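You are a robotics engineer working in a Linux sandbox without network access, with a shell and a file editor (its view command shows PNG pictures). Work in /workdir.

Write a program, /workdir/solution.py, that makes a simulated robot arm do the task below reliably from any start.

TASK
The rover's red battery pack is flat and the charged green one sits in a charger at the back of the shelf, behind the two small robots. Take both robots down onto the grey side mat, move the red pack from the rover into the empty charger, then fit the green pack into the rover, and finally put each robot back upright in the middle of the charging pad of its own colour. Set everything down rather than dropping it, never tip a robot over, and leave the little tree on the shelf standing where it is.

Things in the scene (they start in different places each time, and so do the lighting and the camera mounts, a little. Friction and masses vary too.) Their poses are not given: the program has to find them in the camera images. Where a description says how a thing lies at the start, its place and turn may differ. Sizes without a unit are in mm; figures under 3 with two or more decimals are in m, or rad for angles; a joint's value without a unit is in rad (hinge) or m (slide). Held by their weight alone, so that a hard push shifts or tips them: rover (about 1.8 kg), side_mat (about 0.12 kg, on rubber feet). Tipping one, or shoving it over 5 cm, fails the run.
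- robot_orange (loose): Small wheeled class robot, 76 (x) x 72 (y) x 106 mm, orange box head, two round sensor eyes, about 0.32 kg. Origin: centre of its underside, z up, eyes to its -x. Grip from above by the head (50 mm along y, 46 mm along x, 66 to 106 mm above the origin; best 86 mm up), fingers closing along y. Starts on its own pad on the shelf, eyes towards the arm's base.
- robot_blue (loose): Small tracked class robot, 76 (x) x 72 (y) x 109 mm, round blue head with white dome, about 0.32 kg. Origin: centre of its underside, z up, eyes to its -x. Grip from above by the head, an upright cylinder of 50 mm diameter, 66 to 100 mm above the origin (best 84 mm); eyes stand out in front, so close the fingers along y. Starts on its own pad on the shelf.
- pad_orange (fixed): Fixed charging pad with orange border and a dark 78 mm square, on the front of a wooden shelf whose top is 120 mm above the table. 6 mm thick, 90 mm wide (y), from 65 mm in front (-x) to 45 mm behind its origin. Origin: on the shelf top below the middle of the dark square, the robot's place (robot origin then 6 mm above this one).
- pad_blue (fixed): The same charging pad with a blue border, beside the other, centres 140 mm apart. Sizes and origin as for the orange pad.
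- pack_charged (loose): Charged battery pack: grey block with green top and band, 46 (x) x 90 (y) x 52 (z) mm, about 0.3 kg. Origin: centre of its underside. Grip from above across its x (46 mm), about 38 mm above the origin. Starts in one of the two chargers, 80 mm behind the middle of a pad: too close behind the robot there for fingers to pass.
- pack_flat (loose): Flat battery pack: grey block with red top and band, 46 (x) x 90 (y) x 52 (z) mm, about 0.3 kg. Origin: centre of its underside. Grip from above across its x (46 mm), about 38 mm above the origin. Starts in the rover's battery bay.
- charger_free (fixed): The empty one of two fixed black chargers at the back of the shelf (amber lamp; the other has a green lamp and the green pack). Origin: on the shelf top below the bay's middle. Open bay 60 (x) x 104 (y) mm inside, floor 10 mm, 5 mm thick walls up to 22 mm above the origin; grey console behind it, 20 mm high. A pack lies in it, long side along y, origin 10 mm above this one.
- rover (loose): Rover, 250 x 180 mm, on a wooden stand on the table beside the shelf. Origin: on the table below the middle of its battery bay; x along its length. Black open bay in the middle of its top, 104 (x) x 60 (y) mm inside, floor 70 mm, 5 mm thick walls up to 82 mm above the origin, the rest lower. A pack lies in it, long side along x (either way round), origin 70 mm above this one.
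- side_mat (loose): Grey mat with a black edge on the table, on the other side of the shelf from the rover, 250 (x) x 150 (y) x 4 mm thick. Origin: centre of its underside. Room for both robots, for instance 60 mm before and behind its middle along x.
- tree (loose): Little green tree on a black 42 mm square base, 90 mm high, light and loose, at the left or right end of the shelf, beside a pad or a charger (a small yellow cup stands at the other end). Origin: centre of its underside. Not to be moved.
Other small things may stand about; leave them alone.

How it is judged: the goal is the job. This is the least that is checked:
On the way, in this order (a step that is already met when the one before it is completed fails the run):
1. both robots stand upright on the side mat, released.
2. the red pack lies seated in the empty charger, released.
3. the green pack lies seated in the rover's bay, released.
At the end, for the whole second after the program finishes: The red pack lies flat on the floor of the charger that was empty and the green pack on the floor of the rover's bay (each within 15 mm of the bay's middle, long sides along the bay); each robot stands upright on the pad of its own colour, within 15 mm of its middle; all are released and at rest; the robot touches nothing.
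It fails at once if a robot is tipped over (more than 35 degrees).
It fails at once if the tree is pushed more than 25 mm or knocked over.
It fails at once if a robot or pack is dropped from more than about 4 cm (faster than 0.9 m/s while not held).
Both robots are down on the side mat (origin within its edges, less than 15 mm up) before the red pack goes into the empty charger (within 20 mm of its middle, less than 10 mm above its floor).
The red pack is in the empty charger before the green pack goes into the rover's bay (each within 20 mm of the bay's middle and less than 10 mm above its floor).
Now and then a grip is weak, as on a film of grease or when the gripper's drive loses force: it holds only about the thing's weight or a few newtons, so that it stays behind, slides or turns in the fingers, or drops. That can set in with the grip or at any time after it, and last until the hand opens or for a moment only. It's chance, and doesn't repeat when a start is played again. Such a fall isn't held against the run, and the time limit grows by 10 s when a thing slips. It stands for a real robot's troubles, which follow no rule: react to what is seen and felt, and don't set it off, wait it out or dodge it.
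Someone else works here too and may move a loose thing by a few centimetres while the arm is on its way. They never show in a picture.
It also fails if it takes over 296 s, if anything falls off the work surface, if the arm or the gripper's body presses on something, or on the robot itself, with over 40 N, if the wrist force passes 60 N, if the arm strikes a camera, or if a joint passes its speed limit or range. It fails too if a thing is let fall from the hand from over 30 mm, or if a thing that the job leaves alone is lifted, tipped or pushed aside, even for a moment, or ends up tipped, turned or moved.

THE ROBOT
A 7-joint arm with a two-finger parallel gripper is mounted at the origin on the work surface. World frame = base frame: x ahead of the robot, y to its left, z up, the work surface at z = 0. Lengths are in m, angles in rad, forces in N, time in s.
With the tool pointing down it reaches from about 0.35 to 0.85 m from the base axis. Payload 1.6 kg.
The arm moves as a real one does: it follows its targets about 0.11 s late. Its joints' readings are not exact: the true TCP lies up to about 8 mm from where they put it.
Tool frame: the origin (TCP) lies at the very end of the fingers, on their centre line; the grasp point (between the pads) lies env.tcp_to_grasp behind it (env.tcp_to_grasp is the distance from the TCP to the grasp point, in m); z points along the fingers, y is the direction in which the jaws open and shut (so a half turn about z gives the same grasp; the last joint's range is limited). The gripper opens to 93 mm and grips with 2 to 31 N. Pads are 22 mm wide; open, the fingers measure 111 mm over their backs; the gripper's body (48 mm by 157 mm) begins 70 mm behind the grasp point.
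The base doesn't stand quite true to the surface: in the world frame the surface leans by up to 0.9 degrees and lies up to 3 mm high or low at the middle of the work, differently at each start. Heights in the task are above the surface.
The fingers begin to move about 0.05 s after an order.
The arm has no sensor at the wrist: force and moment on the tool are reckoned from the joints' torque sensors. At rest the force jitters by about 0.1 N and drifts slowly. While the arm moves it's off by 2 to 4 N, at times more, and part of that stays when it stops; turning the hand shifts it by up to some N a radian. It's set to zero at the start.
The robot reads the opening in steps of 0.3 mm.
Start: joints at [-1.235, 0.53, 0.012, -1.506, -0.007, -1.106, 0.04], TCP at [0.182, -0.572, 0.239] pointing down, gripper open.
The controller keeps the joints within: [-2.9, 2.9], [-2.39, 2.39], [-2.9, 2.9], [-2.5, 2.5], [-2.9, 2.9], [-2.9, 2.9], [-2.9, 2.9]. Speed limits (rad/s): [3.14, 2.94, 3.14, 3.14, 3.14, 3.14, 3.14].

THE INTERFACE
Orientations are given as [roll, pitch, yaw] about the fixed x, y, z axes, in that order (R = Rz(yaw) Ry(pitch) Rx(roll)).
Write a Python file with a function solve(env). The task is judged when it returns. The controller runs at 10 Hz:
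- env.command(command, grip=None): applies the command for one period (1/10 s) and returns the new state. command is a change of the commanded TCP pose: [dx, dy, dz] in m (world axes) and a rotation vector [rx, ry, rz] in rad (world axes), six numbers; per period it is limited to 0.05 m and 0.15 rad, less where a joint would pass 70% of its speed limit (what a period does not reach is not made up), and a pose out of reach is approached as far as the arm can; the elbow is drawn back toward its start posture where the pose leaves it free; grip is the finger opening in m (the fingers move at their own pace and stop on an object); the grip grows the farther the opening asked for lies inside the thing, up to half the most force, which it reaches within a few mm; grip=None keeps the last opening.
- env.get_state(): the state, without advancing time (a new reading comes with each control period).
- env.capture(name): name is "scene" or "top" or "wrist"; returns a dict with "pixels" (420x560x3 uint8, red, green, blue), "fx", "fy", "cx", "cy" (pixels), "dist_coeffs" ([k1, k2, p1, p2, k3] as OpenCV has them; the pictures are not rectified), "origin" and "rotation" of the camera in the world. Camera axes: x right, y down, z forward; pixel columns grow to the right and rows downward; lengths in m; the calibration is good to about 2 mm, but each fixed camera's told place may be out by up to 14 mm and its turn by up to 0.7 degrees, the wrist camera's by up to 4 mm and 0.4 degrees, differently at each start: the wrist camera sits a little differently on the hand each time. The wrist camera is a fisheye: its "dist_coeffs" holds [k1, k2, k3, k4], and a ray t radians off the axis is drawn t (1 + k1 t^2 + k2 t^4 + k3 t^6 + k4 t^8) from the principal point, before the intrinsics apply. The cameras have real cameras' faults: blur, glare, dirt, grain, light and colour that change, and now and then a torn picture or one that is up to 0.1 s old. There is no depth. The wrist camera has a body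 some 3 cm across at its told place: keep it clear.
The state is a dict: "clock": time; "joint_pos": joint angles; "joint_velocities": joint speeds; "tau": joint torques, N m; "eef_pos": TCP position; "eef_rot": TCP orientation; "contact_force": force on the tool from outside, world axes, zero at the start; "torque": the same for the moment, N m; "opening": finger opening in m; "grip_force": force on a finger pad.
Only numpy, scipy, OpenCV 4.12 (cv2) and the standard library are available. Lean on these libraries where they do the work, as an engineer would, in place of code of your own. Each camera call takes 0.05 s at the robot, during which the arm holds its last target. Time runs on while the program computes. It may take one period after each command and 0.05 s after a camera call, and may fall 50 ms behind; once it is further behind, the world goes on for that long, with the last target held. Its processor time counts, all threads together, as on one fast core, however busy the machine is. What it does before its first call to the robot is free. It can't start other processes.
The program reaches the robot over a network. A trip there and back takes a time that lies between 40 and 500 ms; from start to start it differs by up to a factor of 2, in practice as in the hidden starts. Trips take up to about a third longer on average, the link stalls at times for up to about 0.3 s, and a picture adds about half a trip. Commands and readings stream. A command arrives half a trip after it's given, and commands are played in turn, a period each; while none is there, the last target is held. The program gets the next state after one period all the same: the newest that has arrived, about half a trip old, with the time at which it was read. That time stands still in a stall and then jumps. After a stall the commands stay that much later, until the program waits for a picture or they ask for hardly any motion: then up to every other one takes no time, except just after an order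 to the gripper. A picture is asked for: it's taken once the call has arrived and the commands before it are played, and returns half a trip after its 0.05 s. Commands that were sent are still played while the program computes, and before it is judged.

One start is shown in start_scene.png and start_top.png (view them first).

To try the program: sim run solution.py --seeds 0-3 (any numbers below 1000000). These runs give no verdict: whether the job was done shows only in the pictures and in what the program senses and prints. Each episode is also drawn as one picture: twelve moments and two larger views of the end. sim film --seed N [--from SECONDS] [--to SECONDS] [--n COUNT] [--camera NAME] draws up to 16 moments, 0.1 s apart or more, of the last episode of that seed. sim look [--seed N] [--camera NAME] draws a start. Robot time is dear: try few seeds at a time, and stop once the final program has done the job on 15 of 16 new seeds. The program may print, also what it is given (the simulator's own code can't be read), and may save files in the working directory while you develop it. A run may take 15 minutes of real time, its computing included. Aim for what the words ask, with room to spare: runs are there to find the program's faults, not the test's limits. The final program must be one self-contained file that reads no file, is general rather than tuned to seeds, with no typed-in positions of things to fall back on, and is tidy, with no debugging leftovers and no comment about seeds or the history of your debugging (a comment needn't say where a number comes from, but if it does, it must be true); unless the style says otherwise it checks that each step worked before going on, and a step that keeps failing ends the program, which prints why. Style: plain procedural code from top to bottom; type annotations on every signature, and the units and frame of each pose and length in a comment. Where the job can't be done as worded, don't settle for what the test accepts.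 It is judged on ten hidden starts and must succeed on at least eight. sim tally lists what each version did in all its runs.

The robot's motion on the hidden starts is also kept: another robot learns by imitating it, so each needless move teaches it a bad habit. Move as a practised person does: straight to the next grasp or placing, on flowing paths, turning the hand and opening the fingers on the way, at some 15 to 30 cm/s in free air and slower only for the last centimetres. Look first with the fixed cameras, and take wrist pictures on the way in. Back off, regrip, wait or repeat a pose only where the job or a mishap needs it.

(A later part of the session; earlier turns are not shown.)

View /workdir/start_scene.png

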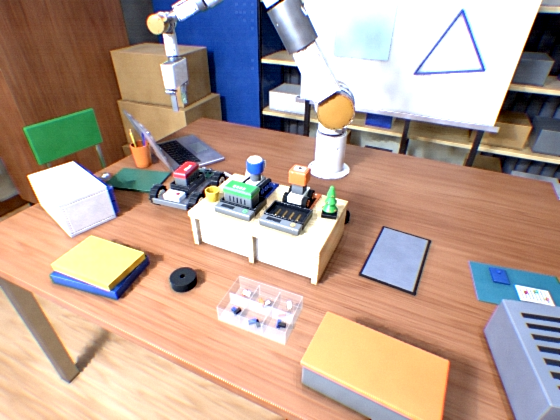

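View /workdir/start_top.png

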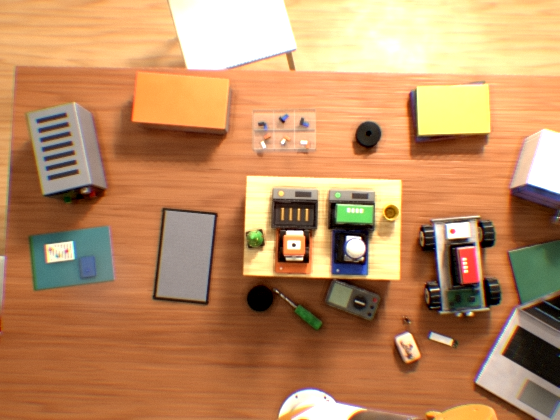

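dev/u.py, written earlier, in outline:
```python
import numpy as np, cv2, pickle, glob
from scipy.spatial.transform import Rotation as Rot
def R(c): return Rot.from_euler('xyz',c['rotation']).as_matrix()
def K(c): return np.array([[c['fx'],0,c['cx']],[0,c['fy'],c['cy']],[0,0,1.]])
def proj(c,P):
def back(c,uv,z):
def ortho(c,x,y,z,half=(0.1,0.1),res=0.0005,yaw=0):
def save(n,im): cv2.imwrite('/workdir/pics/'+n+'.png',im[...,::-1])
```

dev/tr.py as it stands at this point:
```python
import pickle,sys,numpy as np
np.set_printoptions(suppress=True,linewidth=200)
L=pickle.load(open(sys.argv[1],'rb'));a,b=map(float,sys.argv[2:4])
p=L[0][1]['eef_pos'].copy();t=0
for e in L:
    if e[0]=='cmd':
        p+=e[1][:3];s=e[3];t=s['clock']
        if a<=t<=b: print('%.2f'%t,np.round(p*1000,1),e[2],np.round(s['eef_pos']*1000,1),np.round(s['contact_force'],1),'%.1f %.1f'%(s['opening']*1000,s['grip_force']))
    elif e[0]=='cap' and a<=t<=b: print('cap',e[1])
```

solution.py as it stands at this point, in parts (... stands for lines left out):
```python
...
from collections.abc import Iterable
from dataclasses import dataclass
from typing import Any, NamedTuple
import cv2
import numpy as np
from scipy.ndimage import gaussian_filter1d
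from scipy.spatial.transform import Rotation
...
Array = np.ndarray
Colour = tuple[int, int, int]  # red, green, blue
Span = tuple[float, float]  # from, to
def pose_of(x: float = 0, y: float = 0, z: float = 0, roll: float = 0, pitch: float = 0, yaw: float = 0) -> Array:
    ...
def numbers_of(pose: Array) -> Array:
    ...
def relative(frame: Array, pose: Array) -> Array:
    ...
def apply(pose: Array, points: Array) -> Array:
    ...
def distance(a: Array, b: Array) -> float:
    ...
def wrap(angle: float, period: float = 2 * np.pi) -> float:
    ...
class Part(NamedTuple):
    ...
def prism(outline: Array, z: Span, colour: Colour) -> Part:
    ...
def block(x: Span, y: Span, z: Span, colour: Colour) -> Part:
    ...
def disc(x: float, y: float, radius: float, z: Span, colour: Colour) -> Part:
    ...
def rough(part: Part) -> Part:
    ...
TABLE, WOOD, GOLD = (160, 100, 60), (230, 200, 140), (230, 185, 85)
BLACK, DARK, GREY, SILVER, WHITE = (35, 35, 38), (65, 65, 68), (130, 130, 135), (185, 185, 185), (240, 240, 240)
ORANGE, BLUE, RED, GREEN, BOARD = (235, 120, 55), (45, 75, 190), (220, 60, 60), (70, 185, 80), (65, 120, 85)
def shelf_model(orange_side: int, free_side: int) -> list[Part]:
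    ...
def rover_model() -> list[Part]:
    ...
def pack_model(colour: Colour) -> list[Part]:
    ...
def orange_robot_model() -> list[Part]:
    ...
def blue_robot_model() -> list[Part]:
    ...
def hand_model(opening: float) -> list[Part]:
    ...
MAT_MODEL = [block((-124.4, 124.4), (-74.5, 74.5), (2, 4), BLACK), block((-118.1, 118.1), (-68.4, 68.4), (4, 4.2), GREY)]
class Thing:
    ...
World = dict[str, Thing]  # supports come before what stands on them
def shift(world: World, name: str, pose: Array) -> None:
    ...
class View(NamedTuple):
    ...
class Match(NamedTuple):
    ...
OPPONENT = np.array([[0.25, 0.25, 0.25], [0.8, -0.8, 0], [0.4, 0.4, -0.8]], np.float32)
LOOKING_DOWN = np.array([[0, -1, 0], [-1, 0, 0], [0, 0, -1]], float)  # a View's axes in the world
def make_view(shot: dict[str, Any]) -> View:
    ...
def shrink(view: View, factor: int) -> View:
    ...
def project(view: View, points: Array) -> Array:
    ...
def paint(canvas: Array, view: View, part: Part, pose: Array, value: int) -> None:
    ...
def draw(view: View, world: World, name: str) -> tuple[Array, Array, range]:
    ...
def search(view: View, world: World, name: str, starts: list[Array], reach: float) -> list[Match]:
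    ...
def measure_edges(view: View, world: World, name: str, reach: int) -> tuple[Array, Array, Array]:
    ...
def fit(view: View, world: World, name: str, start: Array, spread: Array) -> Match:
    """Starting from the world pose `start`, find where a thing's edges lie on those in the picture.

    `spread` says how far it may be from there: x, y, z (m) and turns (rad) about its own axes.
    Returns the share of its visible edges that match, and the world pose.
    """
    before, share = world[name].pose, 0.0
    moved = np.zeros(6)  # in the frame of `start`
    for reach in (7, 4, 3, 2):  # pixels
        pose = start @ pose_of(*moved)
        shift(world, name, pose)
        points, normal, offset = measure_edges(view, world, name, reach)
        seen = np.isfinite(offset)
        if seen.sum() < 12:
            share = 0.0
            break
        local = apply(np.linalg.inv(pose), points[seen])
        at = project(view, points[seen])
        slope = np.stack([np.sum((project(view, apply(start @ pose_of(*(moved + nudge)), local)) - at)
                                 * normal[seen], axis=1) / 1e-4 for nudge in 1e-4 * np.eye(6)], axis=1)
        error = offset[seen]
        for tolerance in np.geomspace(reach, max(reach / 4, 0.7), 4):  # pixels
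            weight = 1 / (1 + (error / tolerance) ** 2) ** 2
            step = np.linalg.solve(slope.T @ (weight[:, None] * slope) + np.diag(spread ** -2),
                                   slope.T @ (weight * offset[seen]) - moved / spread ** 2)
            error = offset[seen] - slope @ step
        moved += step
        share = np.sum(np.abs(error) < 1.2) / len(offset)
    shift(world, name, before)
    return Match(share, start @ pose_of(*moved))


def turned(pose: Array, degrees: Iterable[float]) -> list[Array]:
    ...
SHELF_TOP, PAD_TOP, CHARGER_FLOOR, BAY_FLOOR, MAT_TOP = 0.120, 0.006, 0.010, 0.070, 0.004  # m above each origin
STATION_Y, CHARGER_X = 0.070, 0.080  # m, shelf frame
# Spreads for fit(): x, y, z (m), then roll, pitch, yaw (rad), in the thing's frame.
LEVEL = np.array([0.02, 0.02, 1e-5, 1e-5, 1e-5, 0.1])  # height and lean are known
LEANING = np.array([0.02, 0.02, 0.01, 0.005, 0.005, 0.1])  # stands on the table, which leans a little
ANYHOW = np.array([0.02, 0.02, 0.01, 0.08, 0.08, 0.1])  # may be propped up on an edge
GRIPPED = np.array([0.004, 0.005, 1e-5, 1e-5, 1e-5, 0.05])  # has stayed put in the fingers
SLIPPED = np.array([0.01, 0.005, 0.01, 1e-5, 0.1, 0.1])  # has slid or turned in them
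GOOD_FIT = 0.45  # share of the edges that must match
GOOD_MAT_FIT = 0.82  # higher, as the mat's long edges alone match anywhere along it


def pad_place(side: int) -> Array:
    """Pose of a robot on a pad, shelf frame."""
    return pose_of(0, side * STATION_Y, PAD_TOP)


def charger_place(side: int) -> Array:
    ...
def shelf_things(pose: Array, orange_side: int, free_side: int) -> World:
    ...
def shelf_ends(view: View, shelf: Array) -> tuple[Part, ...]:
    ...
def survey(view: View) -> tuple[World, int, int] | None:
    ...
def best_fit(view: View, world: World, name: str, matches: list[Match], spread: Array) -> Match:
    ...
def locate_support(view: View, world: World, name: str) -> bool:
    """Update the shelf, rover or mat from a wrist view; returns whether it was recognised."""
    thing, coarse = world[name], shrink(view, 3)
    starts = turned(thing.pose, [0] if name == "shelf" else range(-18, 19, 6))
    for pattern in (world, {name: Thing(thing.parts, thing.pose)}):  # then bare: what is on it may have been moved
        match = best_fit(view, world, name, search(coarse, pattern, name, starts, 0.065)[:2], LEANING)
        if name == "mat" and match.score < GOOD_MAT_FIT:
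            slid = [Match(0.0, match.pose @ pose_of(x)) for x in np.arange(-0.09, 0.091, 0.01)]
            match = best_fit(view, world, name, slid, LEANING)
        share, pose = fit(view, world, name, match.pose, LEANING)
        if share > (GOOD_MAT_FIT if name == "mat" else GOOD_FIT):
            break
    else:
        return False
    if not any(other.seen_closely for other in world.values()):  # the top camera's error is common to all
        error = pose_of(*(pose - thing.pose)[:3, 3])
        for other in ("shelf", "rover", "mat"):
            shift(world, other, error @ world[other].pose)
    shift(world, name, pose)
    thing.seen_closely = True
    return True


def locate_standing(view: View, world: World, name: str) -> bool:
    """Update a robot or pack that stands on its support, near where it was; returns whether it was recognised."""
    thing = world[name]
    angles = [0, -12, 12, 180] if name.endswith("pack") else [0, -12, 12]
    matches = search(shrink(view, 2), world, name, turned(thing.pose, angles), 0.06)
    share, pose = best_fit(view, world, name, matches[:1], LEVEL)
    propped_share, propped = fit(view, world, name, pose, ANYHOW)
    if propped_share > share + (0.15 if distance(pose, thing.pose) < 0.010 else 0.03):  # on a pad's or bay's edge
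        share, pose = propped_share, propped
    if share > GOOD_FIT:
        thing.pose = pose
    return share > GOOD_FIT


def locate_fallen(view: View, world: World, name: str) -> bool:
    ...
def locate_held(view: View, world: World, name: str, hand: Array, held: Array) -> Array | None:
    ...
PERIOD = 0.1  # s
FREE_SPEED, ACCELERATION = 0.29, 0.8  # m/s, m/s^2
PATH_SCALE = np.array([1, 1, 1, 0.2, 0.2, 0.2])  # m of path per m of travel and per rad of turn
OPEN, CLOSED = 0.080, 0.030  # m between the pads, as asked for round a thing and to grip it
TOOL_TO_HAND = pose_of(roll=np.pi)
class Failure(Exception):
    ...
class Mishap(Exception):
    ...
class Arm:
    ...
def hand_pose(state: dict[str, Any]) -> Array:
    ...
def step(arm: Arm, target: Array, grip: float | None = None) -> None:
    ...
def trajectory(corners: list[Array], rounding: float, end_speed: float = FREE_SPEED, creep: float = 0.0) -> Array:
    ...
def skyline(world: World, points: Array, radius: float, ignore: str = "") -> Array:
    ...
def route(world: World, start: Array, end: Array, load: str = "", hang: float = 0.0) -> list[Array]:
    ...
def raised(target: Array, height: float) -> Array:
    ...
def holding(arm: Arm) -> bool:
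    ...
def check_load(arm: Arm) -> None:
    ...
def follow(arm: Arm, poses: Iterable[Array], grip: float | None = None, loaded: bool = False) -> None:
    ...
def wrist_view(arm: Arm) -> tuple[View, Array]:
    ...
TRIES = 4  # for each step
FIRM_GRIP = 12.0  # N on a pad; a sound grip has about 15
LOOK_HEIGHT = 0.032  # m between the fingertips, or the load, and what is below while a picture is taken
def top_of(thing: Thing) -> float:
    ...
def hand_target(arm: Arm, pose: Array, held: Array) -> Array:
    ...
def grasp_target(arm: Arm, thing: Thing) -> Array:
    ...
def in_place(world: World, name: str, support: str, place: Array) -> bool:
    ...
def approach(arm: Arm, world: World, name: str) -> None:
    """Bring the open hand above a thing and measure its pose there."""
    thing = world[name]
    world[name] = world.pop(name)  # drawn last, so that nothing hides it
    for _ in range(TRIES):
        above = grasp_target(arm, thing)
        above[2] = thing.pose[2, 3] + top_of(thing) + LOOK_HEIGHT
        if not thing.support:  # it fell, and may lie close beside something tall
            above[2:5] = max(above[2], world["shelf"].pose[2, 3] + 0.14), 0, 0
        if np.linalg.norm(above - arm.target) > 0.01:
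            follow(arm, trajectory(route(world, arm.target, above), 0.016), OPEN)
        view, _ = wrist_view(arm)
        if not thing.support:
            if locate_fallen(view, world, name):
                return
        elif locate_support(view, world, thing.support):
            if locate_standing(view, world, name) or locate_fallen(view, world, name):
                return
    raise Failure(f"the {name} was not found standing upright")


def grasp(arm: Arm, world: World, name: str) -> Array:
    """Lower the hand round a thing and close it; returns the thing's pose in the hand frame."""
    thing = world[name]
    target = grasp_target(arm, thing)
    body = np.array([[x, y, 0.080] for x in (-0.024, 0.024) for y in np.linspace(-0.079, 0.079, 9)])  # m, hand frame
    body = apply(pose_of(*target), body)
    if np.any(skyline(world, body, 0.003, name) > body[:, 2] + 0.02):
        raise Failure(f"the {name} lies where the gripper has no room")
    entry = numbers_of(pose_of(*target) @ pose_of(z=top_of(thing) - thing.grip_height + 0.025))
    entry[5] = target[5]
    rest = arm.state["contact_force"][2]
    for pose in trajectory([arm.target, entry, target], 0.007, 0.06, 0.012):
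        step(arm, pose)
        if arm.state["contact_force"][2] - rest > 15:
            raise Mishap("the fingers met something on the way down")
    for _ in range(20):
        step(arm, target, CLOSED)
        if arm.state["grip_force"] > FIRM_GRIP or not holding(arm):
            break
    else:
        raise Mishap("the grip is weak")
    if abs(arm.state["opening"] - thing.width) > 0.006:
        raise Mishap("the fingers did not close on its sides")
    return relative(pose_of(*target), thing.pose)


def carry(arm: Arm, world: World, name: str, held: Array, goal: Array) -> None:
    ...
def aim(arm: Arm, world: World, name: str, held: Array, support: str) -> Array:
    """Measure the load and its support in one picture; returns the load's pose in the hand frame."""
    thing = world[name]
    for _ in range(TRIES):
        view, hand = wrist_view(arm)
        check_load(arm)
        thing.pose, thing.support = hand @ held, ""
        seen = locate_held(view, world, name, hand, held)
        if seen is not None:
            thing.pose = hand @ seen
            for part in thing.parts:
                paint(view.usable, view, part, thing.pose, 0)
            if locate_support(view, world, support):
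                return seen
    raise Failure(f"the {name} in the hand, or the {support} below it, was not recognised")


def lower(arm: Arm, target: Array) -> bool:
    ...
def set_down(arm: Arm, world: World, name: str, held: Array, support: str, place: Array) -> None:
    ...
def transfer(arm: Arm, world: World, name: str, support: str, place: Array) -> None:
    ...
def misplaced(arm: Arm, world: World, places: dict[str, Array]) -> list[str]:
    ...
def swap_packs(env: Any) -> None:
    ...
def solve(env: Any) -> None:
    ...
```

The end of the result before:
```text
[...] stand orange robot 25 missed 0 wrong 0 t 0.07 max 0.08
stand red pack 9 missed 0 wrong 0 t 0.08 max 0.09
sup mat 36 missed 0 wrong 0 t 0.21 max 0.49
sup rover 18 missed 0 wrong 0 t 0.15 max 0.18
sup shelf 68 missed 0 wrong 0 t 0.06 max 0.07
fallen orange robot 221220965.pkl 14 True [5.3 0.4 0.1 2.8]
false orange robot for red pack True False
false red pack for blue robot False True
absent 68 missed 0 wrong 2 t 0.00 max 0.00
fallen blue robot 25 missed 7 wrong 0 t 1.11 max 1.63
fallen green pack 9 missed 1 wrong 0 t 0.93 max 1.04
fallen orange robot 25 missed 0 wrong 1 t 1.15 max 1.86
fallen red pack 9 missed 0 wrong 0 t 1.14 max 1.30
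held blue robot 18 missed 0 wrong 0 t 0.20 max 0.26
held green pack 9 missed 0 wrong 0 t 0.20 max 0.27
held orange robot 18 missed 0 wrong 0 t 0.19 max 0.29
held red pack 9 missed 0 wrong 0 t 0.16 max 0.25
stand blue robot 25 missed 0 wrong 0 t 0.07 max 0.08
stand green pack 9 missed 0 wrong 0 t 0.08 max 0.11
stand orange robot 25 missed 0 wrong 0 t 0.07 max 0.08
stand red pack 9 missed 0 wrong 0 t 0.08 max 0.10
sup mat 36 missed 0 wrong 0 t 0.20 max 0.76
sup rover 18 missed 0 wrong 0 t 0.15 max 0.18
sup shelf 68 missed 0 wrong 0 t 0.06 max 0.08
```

```bash
cd /workdir/dev; python3 - <<'E'
exec(open('ed.py').read())
r('share = np.sum(np.abs(error) < 1.2) / len(offset)','share = np.sum(np.abs(error) < 1.2) / max(len(offset), 60)  # a few edges prove nothing')
r('GOOD_MAT_FIT = 0.82  # higher, as the mat\'s long edges alone match anywhere along it\n','')
r('if name == "mat" and match.score < GOOD_MAT_FIT:','if name == "mat" and match.score < 0.88:  # its long edges alone match anywhere along it')
r('if share > (GOOD_MAT_FIT if name == "mat" else GOOD_FIT):','if share > GOOD_FIT:')
r('''    for _ in range(TRIES):
        above = grasp_target''','''    for attempt in range(TRIES):
        above = grasp_target''')
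r('''        if np.linalg.norm(above - arm.target) > 0.01:''','''        back = 0.04 * max(0, attempt - 1)  # m; where a second picture did not help, another viewpoint may
        above[:2] -= back * np.array([np.cos(above[5]), np.sin(above[5])])
        if np.linalg.norm(above - arm.target) > 0.01:''')
cut('    for _ in range(TRIES):\n        view, hand = wrist_view','def lower','''    for attempt in range(TRIES):
        view, hand = wrist_view(arm)
        check_load(arm)
        thing.pose, thing.support = hand @ held, ""
        seen = locate_held(view, world, name, hand, held)
        if seen is None and attempt < TRIES - 2:
            continue
        if seen is None:
            print(f"The {name} is felt but not recognised in the hand; going by how it was gripped.")
            seen = held
        thing.pose = hand @ seen
        for part in thing.parts:
            paint(view.usable, view, part, thing.pose, 0)
        if locate_support(view, world, support):
            return seen
    raise Failure(f"the {support} was not recognised below the {name}")


''')
done()
E
cat > inj.py <<'E'
import sys,json
exec(open('/workdir/dev/rec.py').read())
plan=json.load(open('/workdir/dev/plan.json'))  # name:support -> [fraction of the carry, periods loose]
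carry,step,traj,transfer=m.carry,m.step,m.trajectory,m.transfer
I={'n':None,'key':None}
def t2(arm,world,name,support,place):
    I['key']=name.split()[0]+':'+support; return transfer(arm,world,name,support,place)
def c2(arm,world,name,held,goal):
    if I['key'] in plan:
        f,k,extra=plan.pop(I['key'])
        n=len(traj(m.route(world,arm.target,m.raised(m.hand_target(arm,goal,held),m.LOOK_HEIGHT),name,-held[2,3]),.016))
        I.update(n=int(f*n),k=k,w=world[name].width+extra)
    return carry(arm,world,name,held,goal)
def s2(arm,target,grip=None):
    if I['n'] is not None:
        I['n']-=1
        if I['n']==0: print('INJECT',I['key'],np.round(target,3))
        if I['n']<=0: grip=I['w']
        if I['n']<=-I['k']: grip=.03;I['n']=None
    step(arm,target,grip)
m.carry,m.step,m.transfer=c2,s2,t2
E
cd ..; echo '{"orange:mat":[0.8,2,0.003],"blue:mat":[0.72,2,0.003],"red:shelf":[0.92,2,0.003],"green:rover":[0.14,2,0.003],"blue:shelf":[0.95,2,0.003]}' > dev/plan.json; sim run dev/inj.py --seeds 20
```

```text
seed 20: ran (19.24 s, 3.79 s of it while the program computed)
  peaks (forces smoothed over 0.04 s; joint_speed as a share of its limit): {'wrist_N': 4.25, 'joint_speed': 0.19}; upsets: ['side_mat was moved 26 mm at 8.9 s']
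  printed:
      4.5 supp shelf [0.89, 0.89]  520.8 -39.6 121.0 -0.5 0.4 -0.6
      4.5 stan blue robot [0.91, 0.88]  -3.0 -73.0 6.0 0.0 -0.0 -2.6
    INJECT blue:mat [ 0.546 -0.344  0.217 -0.002  0.001 -0.023]
    The blue robot: it slipped out of the fingers; trying again.
     10.7 fall blue robot [0.0, 0.0, 0.0, 0.14, 0.1, 0.16, 0.17, 0.15, 0.13, 0.16]  548.5 -362.9 127.7 -0.0 0.0 -0.8
     12.3 fall blue robot [0.0, 0.0, 0.0, 0.18, 0.11, 0.2, 0.14, 0.11, 0.16, 0.19]  548.5 -362.9 127.7 -0.0 0.0 -0.8
     14.4 fall blue robot [0.0, 0.0, 0.0, 0.1, 0.13, 0.11, 0.18, 0.15, 0.12, 0.17]  548.5 -362.9 127.7 0.0 0.0 -0.8
     16.6 fall blue robot [0.13, 0.13, 0.13, 0.17, 0.14, 0.13, 0.11, 0.15, 0.12, 0.13]  548.5 -362.9 127.7 0.0 0.0 -0.8
    Stopped: the blue robot was not found standing upright.
    /workdir/data/run_222478087.pkl
seed 20 drawn, picture: /workdir/pics/film_13_20.png
1 run
```

```bash
cd /workdir/dev; python3 -c "
from u import *
L=pickle.load(open('../data/run_222478087.pkl','rb'))
im=[e[2]['pixels'] for e in L if e[0]=='cap' and e[1]=='wrist'][2:]
save('a',np.hstack([im[0],im[3]]))"; python3 tr.py ../data/run_222478087.pkl 7.5 10.8;cd ..; sim film --seed 20 --from 8.3 --to 9.8 --n 16
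```

View /workdir/pics/a.png

```text
7.58 [ 521.7 -146.5  305.4] None [ 516.6 -111.5  215.4] [-2.3 -4.2 -5. ] 49.7 15.5
7.68 [ 525.  -173.4  305.5] None [ 516.9 -111.6  235.2] [-4.1 -4.3 -4.1] 49.7 15.5
7.78 [ 528.5 -202.2  305.5] None [ 517.5 -111.8  258.1] [-2.5 -2.6 -3.4] 49.7 15.5
7.86 [ 532.  -231.   305.5] None [ 518.6 -112.2  278.7] [-2.7 -3.1 -2.8] 49.7 15.5
7.98 [ 535.4 -259.3  305.4] None [ 520.1 -118.4  300. ] [-2.7 -0.9 -1.4] 49.7 15.5
8.07 [ 538.3 -283.2  302.5] None [ 521.6 -131.7  306.4] [-3.  -0.2 -1.2] 49.7 15.5
8.18 [ 540.3 -300.1  289.4] None [ 523.8 -154.3  307.5] [-4.3 -1.2 -2.9] 49.7 15.5
8.27 [ 542.1 -314.4  267. ] None [ 526.6 -179.6  306.9] [-4.7 -2.5 -2.2] 49.7 15.5
8.37 [ 543.9 -329.   242. ] None [ 530.  -208.7  306.4] [-2.3 -3.3 -2. ] 49.7 15.5
8.48 [ 545.6 -343.7  217.1] 0.053000000000000005 [ 534.  -242.2  306.1] [-2.9 -3.  -2.9] 49.7 15.5
8.58 [ 547.4 -358.3  192.1] 0.053000000000000005 [ 537.3 -269.1  304.7] [-3.9 -3.  -1.3] 49.7 15.5
8.65 [ 549.2 -372.9  167.1] 0.03 [ 539.1 -284.4  300.8] [-3.5 -5.  -1.9] 49.7 15.5
8.74 [ 550.8 -386.7  143.6] None [ 541.3 -300.5  288.7] [-3.  -3.8 -0. ] 49.7 15.5
8.84 [ 552.1 -397.3  125.6] None [ 543.6 -314.3  267.6] [-4.6 -3.5 -0.8] 49.7 15.5
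8.97 [ 552.9 -403.9  114.4] None [ 546.  -333.4  234.8] [-2.5 -3.6  1.8] 52.5 0.0
9.08 [ 553.2 -406.4  110. ] None [ 547.9 -349.5  207.8] [-3.  -1.3  1.4] 53.1 0.0
9.18 [ 553.3 -406.7  109.5] None [ 548.5 -362.9  184.3] [-5.3 -1.9  1.3] 39.0 0.0
9.28 [ 553.3 -406.7  109.5] 0.08 [ 549.8 -377.3  159.7] [-1.9 -2.9  2.5] 31.1 0.0
9.28 [ 553.3 -406.7  109.5] 0.08 [ 549.8 -377.3  159.7] [-1.9 -2.9  2.5] 31.1 0.0
9.38 [ 553.3 -406.7  111.2] 0.08 [ 551.  -389.8  137.4] [-2.4 -3.9  2.5] 30.2 0.0
9.57 [ 553.3 -406.7  119.2] 0.08 [ 552.3 -404.1  112. ] [-2.8 -1.7  1.6] 29.9 0.0
9.68 [ 553.3 -406.7  135.2] 0.08 [ 553.  -406.1  110.1] [-3.  -2.9  0.9] 29.9 0.0
9.78 [ 553.3 -406.7  159. ] 0.08 [ 553.6 -406.6  110.7] [-3.8 -3.1  1.2] 46.4 0.0
9.87 [ 553.3 -406.7  187.4] 0.08 [ 553.7 -406.6  110.8] [-4.1 -2.9  1.1] 69.2 0.0
9.97 [ 553.3 -406.7  215.7] 0.08 [ 553.8 -406.7  110.9] [-3.9 -3.2  1.4] 78.7 0.0
10.07 [ 553.1 -405.2  238.9] 0.08 [ 553.1 -406.4  113.5] [-3.4 -3.   0.2] 79.9 0.0
10.18 [ 552.1 -396.2  253.7] 0.08 [ 552.5 -406.4  125.5] [-3.5 -2.5 -1.2] 79.9 0.0
10.27 [ 550.4 -380.2  260.4] 0.08 [ 552.6 -406.7  141.6] [-2.9 -3.6 -1.1] 79.9 0.0
10.38 [ 549.  -368.   263.5] 0.08 [ 553.  -406.9  171.9] [-2.7 -3.   0.2] 79.9 0.0
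10.48 [ 548.5 -363.4  264.6] 0.08 [ 553.5 -407.2  201.1] [-3.9 -4.3 -0.5] 79.9 0.0
10.57 [ 548.5 -362.9  264.7] 0.08 [ 553.9 -406.9  223.8] [-3.8 -1.8  0.2] 79.9 0.0
10.64 [ 548.5 -362.9  264.7] None [ 553.7 -405.4  240.4] [-4.  -4.3  0.7] 79.9 0.0
10.73 [ 548.5 -362.9  264.7] None [ 552.7 -398.4  253.9] [-3.7 -4.5  1. ] 79.9 0.0
cap wrist
picture: /workdir/pics/part_1_20.png
```

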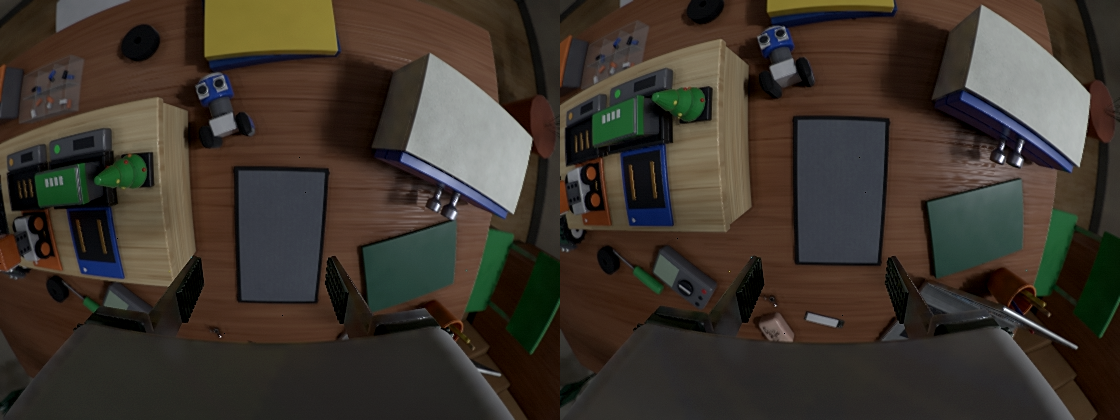

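```bash
cd /workdir; echo '{"orange:mat":[0.93,2,0.003],"blue:mat":[0.13,2,0.003],"red:shelf":[0.86,2,0.003],"green:rover":[0.85,2,0.003],"blue:shelf":[0.9,2,0.003],"orange:shelf":[0.16,2,0.003]}' > dev/plan.json; sim run dev/inj.py --seeds 21
```

```text
seed 21: stopped at 11.37 s: the force at the wrist passed 60 N (11.37 s, 1.0 s of it while the program computed)
  peaks (forces smoothed over 0.04 s; joint_speed as a share of its limit): {'wrist_N': 61.7, 'joint_speed': 0.16}
  printed:
      5.3 supp shelf [0.84, 0.87]  556.8 41.5 120.8 -0.9 1.0 -4.7
      5.3 stan orange robot [0.84, 0.84]  -0.6 72.1 6.0 -0.0 0.0 -1.0
    The orange robot: it slipped out of the fingers; trying again.
    INJECT orange:mat [ 0.564  0.115  0.266 -0.016  0.017 -0.098]
      9.7 supp shelf [0.86, 0.86]  556.8 41.1 120.5 -1.0 1.1 -4.6
      9.7 stan orange robot [0.83, 0.84]  -0.4 71.5 6.0 -0.0 0.0 -1.5
    /workdir/data/run_222547108.pkl
seed 21 drawn, picture: /workdir/pics/film_14_21.png
1 run
```

```bash
cd /workdir/dev; python3 tr.py ../data/run_222547108.pkl 7 12
```

```text
7.09 [563.5 114.6 200.1] 0.03 [562.8 114.3 210.9] [2.5 0.2 2. ] 79.9 0.0
7.23 [563.5 114.6 200.1] 0.03 [563.4 114.6 203.4] [-0.1  1.9  1.2] 79.9 0.0
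7.34 [563.5 114.6 200.1] 0.03 [563.4 114.5 201.2] [1.1 0.9 0.1] 79.9 0.0
7.34 [563.5 114.6 200.1] 0.03 [563.4 114.5 201.2] [1.1 0.9 0.1] 79.9 0.0
7.47 [563.5 114.6 200.1] 0.03 [562.9 114.4 200.6] [ 1.5 -0.4  0.3] 59.2 0.0
7.61 [563.5 114.6 200.1] 0.03 [563.  114.4 200.6] [ 0.1 -0.3  1.6] 50.0 15.5
7.72 [563.5 114.6 201.8] None [563.3 114.4 200.7] [0.5 0.3 1.6] 50.0 15.5
7.82 [563.5 114.6 209.8] None [563.4 114.5 200.7] [0.8 0.6 1.8] 50.0 15.5
7.94 [563.5 114.6 225.8] None [563.5 114.5 200.6] [0.6 1.1 1.3] 50.0 15.5
8.02 [563.5 114.7 247.8] None [563.5 114.5 200.7] [0.2 0.8 1.3] 50.0 15.5
8.12 [563.5 117.6 266.5] None [563.6 114.5 200.7] [-0.1  0.6  0.5] 50.0 15.5
8.21 [563.5 128.9 276. ] None [563.4 114.6 201.2] [-0.2  1.9 -1.2] 50.0 15.5
8.31 [563.6 149.3 277.8] None [562.7 114.4 205.1] [-0.6  1.2 -2.6] 50.0 15.5
8.41 [563.6 176.4 276.9] None [562.7 114.4 217.2] [-1.1 -0.4 -4.1] 50.0 15.5
8.52 [563.6 205.2 274.7] None [563.4 114.5 238.9] [ 1.   2.5 -0.7] 37.2 0.0
8.59 [563.6 205.2 274.7] 0.08 [564.3 115.7 255.3] [ 0.3  0.9 -1.4] 31.4 0.0
8.69 [563.6 205.2 274.7] 0.08 [565.1 121.1 272.2] [ 1.4 -0.  -1.6] 30.2 0.0
8.83 [563.6 203.5 274.5] 0.08 [564.6 144.  279.7] [ 0.2 -1.7  0.3] 29.9 0.0
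8.89 [563.6 195.6 273.7] 0.08 [564.1 158.8 279.2] [ 0.2 -0.2 -0.6] 29.9 0.0
8.99 [563.6 179.7 272.1] 0.08 [563.7 186.7 277.1] [-0.6  0.8 -1.2] 29.9 0.0
9.14 [563.6 157.  269.9] 0.08 [562.6 207.9 273.7] [0.4 1.9 0.1] 57.6 0.0
9.20 [563.6 135.5 267.7] 0.08 [562.8 206.7 273.8] [ 0.9  1.6 -0.2] 72.6 0.0
9.30 [563.5 121.5 266.3] 0.08 [563.4 203.4 274.7] [-0.1  0.3 -0.3] 79.0 0.0
9.42 [563.5 115.5 265.7] 0.08 [564.2 198.7 275.1] [-1.1  1.7  0.4] 79.9 0.0
9.52 [563.5 114.6 265.7] 0.08 [563.9 186.2 273.5] [-1.4  3.1  0. ] 79.9 0.0
9.64 [563.5 114.6 265.7] 0.053000000000000005 [563.6 159.7 270.8] [-0.1  2.7  0.1] 79.9 0.0
9.73 [563.5 114.6 265.7] 0.053000000000000005 [563.6 139.1 269.2] [ 0.8  2.2 -0.5] 79.9 0.0
cap wrist
10.65 [563.6 114.5 264. ] 0.03 [563.3 114.6 266. ] [ 1.3  2.3 -0.1] 53.1 0.0
10.75 [564.1 114.5 256. ] None [563.4 114.5 266.1] [1.6 2.5 0.2] 53.1 0.0
10.85 [564.5 114.3 240.4] None [563.4 114.5 266.1] [0.9 2.4 0.7] 53.1 0.0
10.92 [564.2 114.  223.1] None [563.4 114.5 266.1] [0.9 2.3 0.7] 53.1 0.0
11.02 [564.  113.8 212.3] None [563.9 114.5 265.7] [-0.8  2.5  1.4] 39.0 0.0
11.15 [563.9 113.7 205.8] None [565.4 114.6 259.9] [0.4 1.5 0.8] 30.5 0.0
```

```bash
cd /workdir/dev; python3 - <<'E'
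exec(open('ed.py').read())
r('        step(arm, pose)\n','        step(arm, pose, OPEN)\n')
done()
t=open('inj.py').read().replace("    if I['n'] is not None:\n","    if grip==.08: I['n']=None\n    if I['n'] is not None:\n");open('inj.py','w').write(t)
E
cd ..; sim run dev/inj.py --seeds 21
```

```text
seed 21: ran (46.38 s, 4.61 s of it while the program computed)
  peaks (forces smoothed over 0.04 s; joint_speed as a share of its limit): {'wrist_N': 8.06, 'joint_speed': 0.2}
  printed:
      5.3 supp shelf [0.85, 0.87]  556.8 41.5 120.8 -0.9 1.0 -4.7
      5.3 stan orange robot [0.86, 0.86]  -0.7 72.1 6.0 -0.0 0.0 -0.9
    INJECT orange:mat [ 0.564  0.409  0.114 -0.     0.     0.013]
    The orange robot: it slipped out of the fingers; trying again.
     11.7 supp mat [0.98, 0.98, 0.98]  507.5 406.2 -2.1 0.0 0.4 0.5
     11.7 stan orange robot [0.81, 0.81]  62.0 14.4 4.0 -0.0 0.0 3.2
     14.8 supp shelf [0.92, 0.92]  557.3 42.2 119.6 -1.0 1.2 -4.7
     14.8 stan blue robot [0.84, 0.85]  -2.3 -68.1 6.0 0.0 0.0 2.5
    INJECT blue:mat [ 0.551 -0.024  0.225 -0.016  0.022 -0.038]
    The blue robot: it slipped out of the fingers; trying again.
     19.5 supp shelf [0.94, 0.93]  557.3 42.2 119.6 -0.9 1.2 -4.6
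     19.5 stan blue robot [0.91, 0.9]  -6.3 -68.3 5.9 0.0 0.0 1.6
     24.4 held blue robot [0.43, 0.85, 0.85]  -0.1 0.3 -81.1 0.0 -0.4 0.5
     24.4 supp mat [0.98, 0.98, 0.98]  508.0 405.3 -1.8 0.0 0.7 0.6
     30.8 supp rover [0.59, 0.59, 0.58]  500.1 -327.1 2.8 -0.6 0.7 -9.1
     30.8 stan red pack [0.87, 0.87]  -0.8 2.6 70.0 -0.0 0.0 0.3
    INJECT red:shelf [ 0.632 -0.036  0.218  0.021  0.016  1.478]
    The red pack: it slipped out of the fingers; trying again.
     37.5 supp shelf [0.91, 0.91]  555.7 44.9 119.7 -0.6 1.1 -4.6
     37.5 stan red pack [0.0, 0.0] FAILED 80.0 -70.0 10.0 0.0 0.0 -90.0
     37.5 fall red pack [0.05, 0.0, 0.0, 0.12, 0.0, 0.12, 0.0, 0.0, 0.0, 0.12]  80.0 -70.0 10.0 0.0 0.0 -90.0
     39.0 supp shelf [0.91, 0.91]  555.7 44.8 119.8 -0.6 1.1 -4.6
     39.0 stan red pack [0.0, 0.0] FAILED 80.0 -70.0 10.0 0.0 0.0 -90.0
     39.0 fall red pack [0.0, 0.06, 0.0, 0.19, 0.11, 0.1, 0.0, 0.0, 0.0, 0.19]  80.0 -70.0 10.0 0.0 0.0 -90.0
     41.2 supp shelf [0.91, 0.91]  555.8 45.2 119.8 -0.6 1.1 -4.6
     41.2 stan red pack [0.07, 0.1]  80.0 -70.0 10.0 0.0 0.0 -90.0
     41.2 fall red pack [0.0, 0.05, 0.0, 0.2, 0.21, 0.08, 0.15, 0.0, 0.16, 0.22]  80.0 -70.0 10.0 0.0 0.0 -90.0
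     43.5 supp shelf [0.87, 0.86]  556.0 45.4 119.8 -0.5 1.1 -4.6
     43.5 stan red pack [0.0, 0.0] FAILED 80.0 -70.0 10.0 0.0 0.0 -90.0
     43.5 fall red pack [0.12, 0.1, 0.11, 0.0, 0.0, 0.0, 0.0, 0.06, 0.19, 0.2]  80.0 -70.0 10.0 0.0 0.0 -90.0
    Stopped: the red pack was not found standing upright.
    /workdir/data/run_222638556.pkl
seed 21 drawn, picture: /workdir/pics/film_15_21.png
1 run
```

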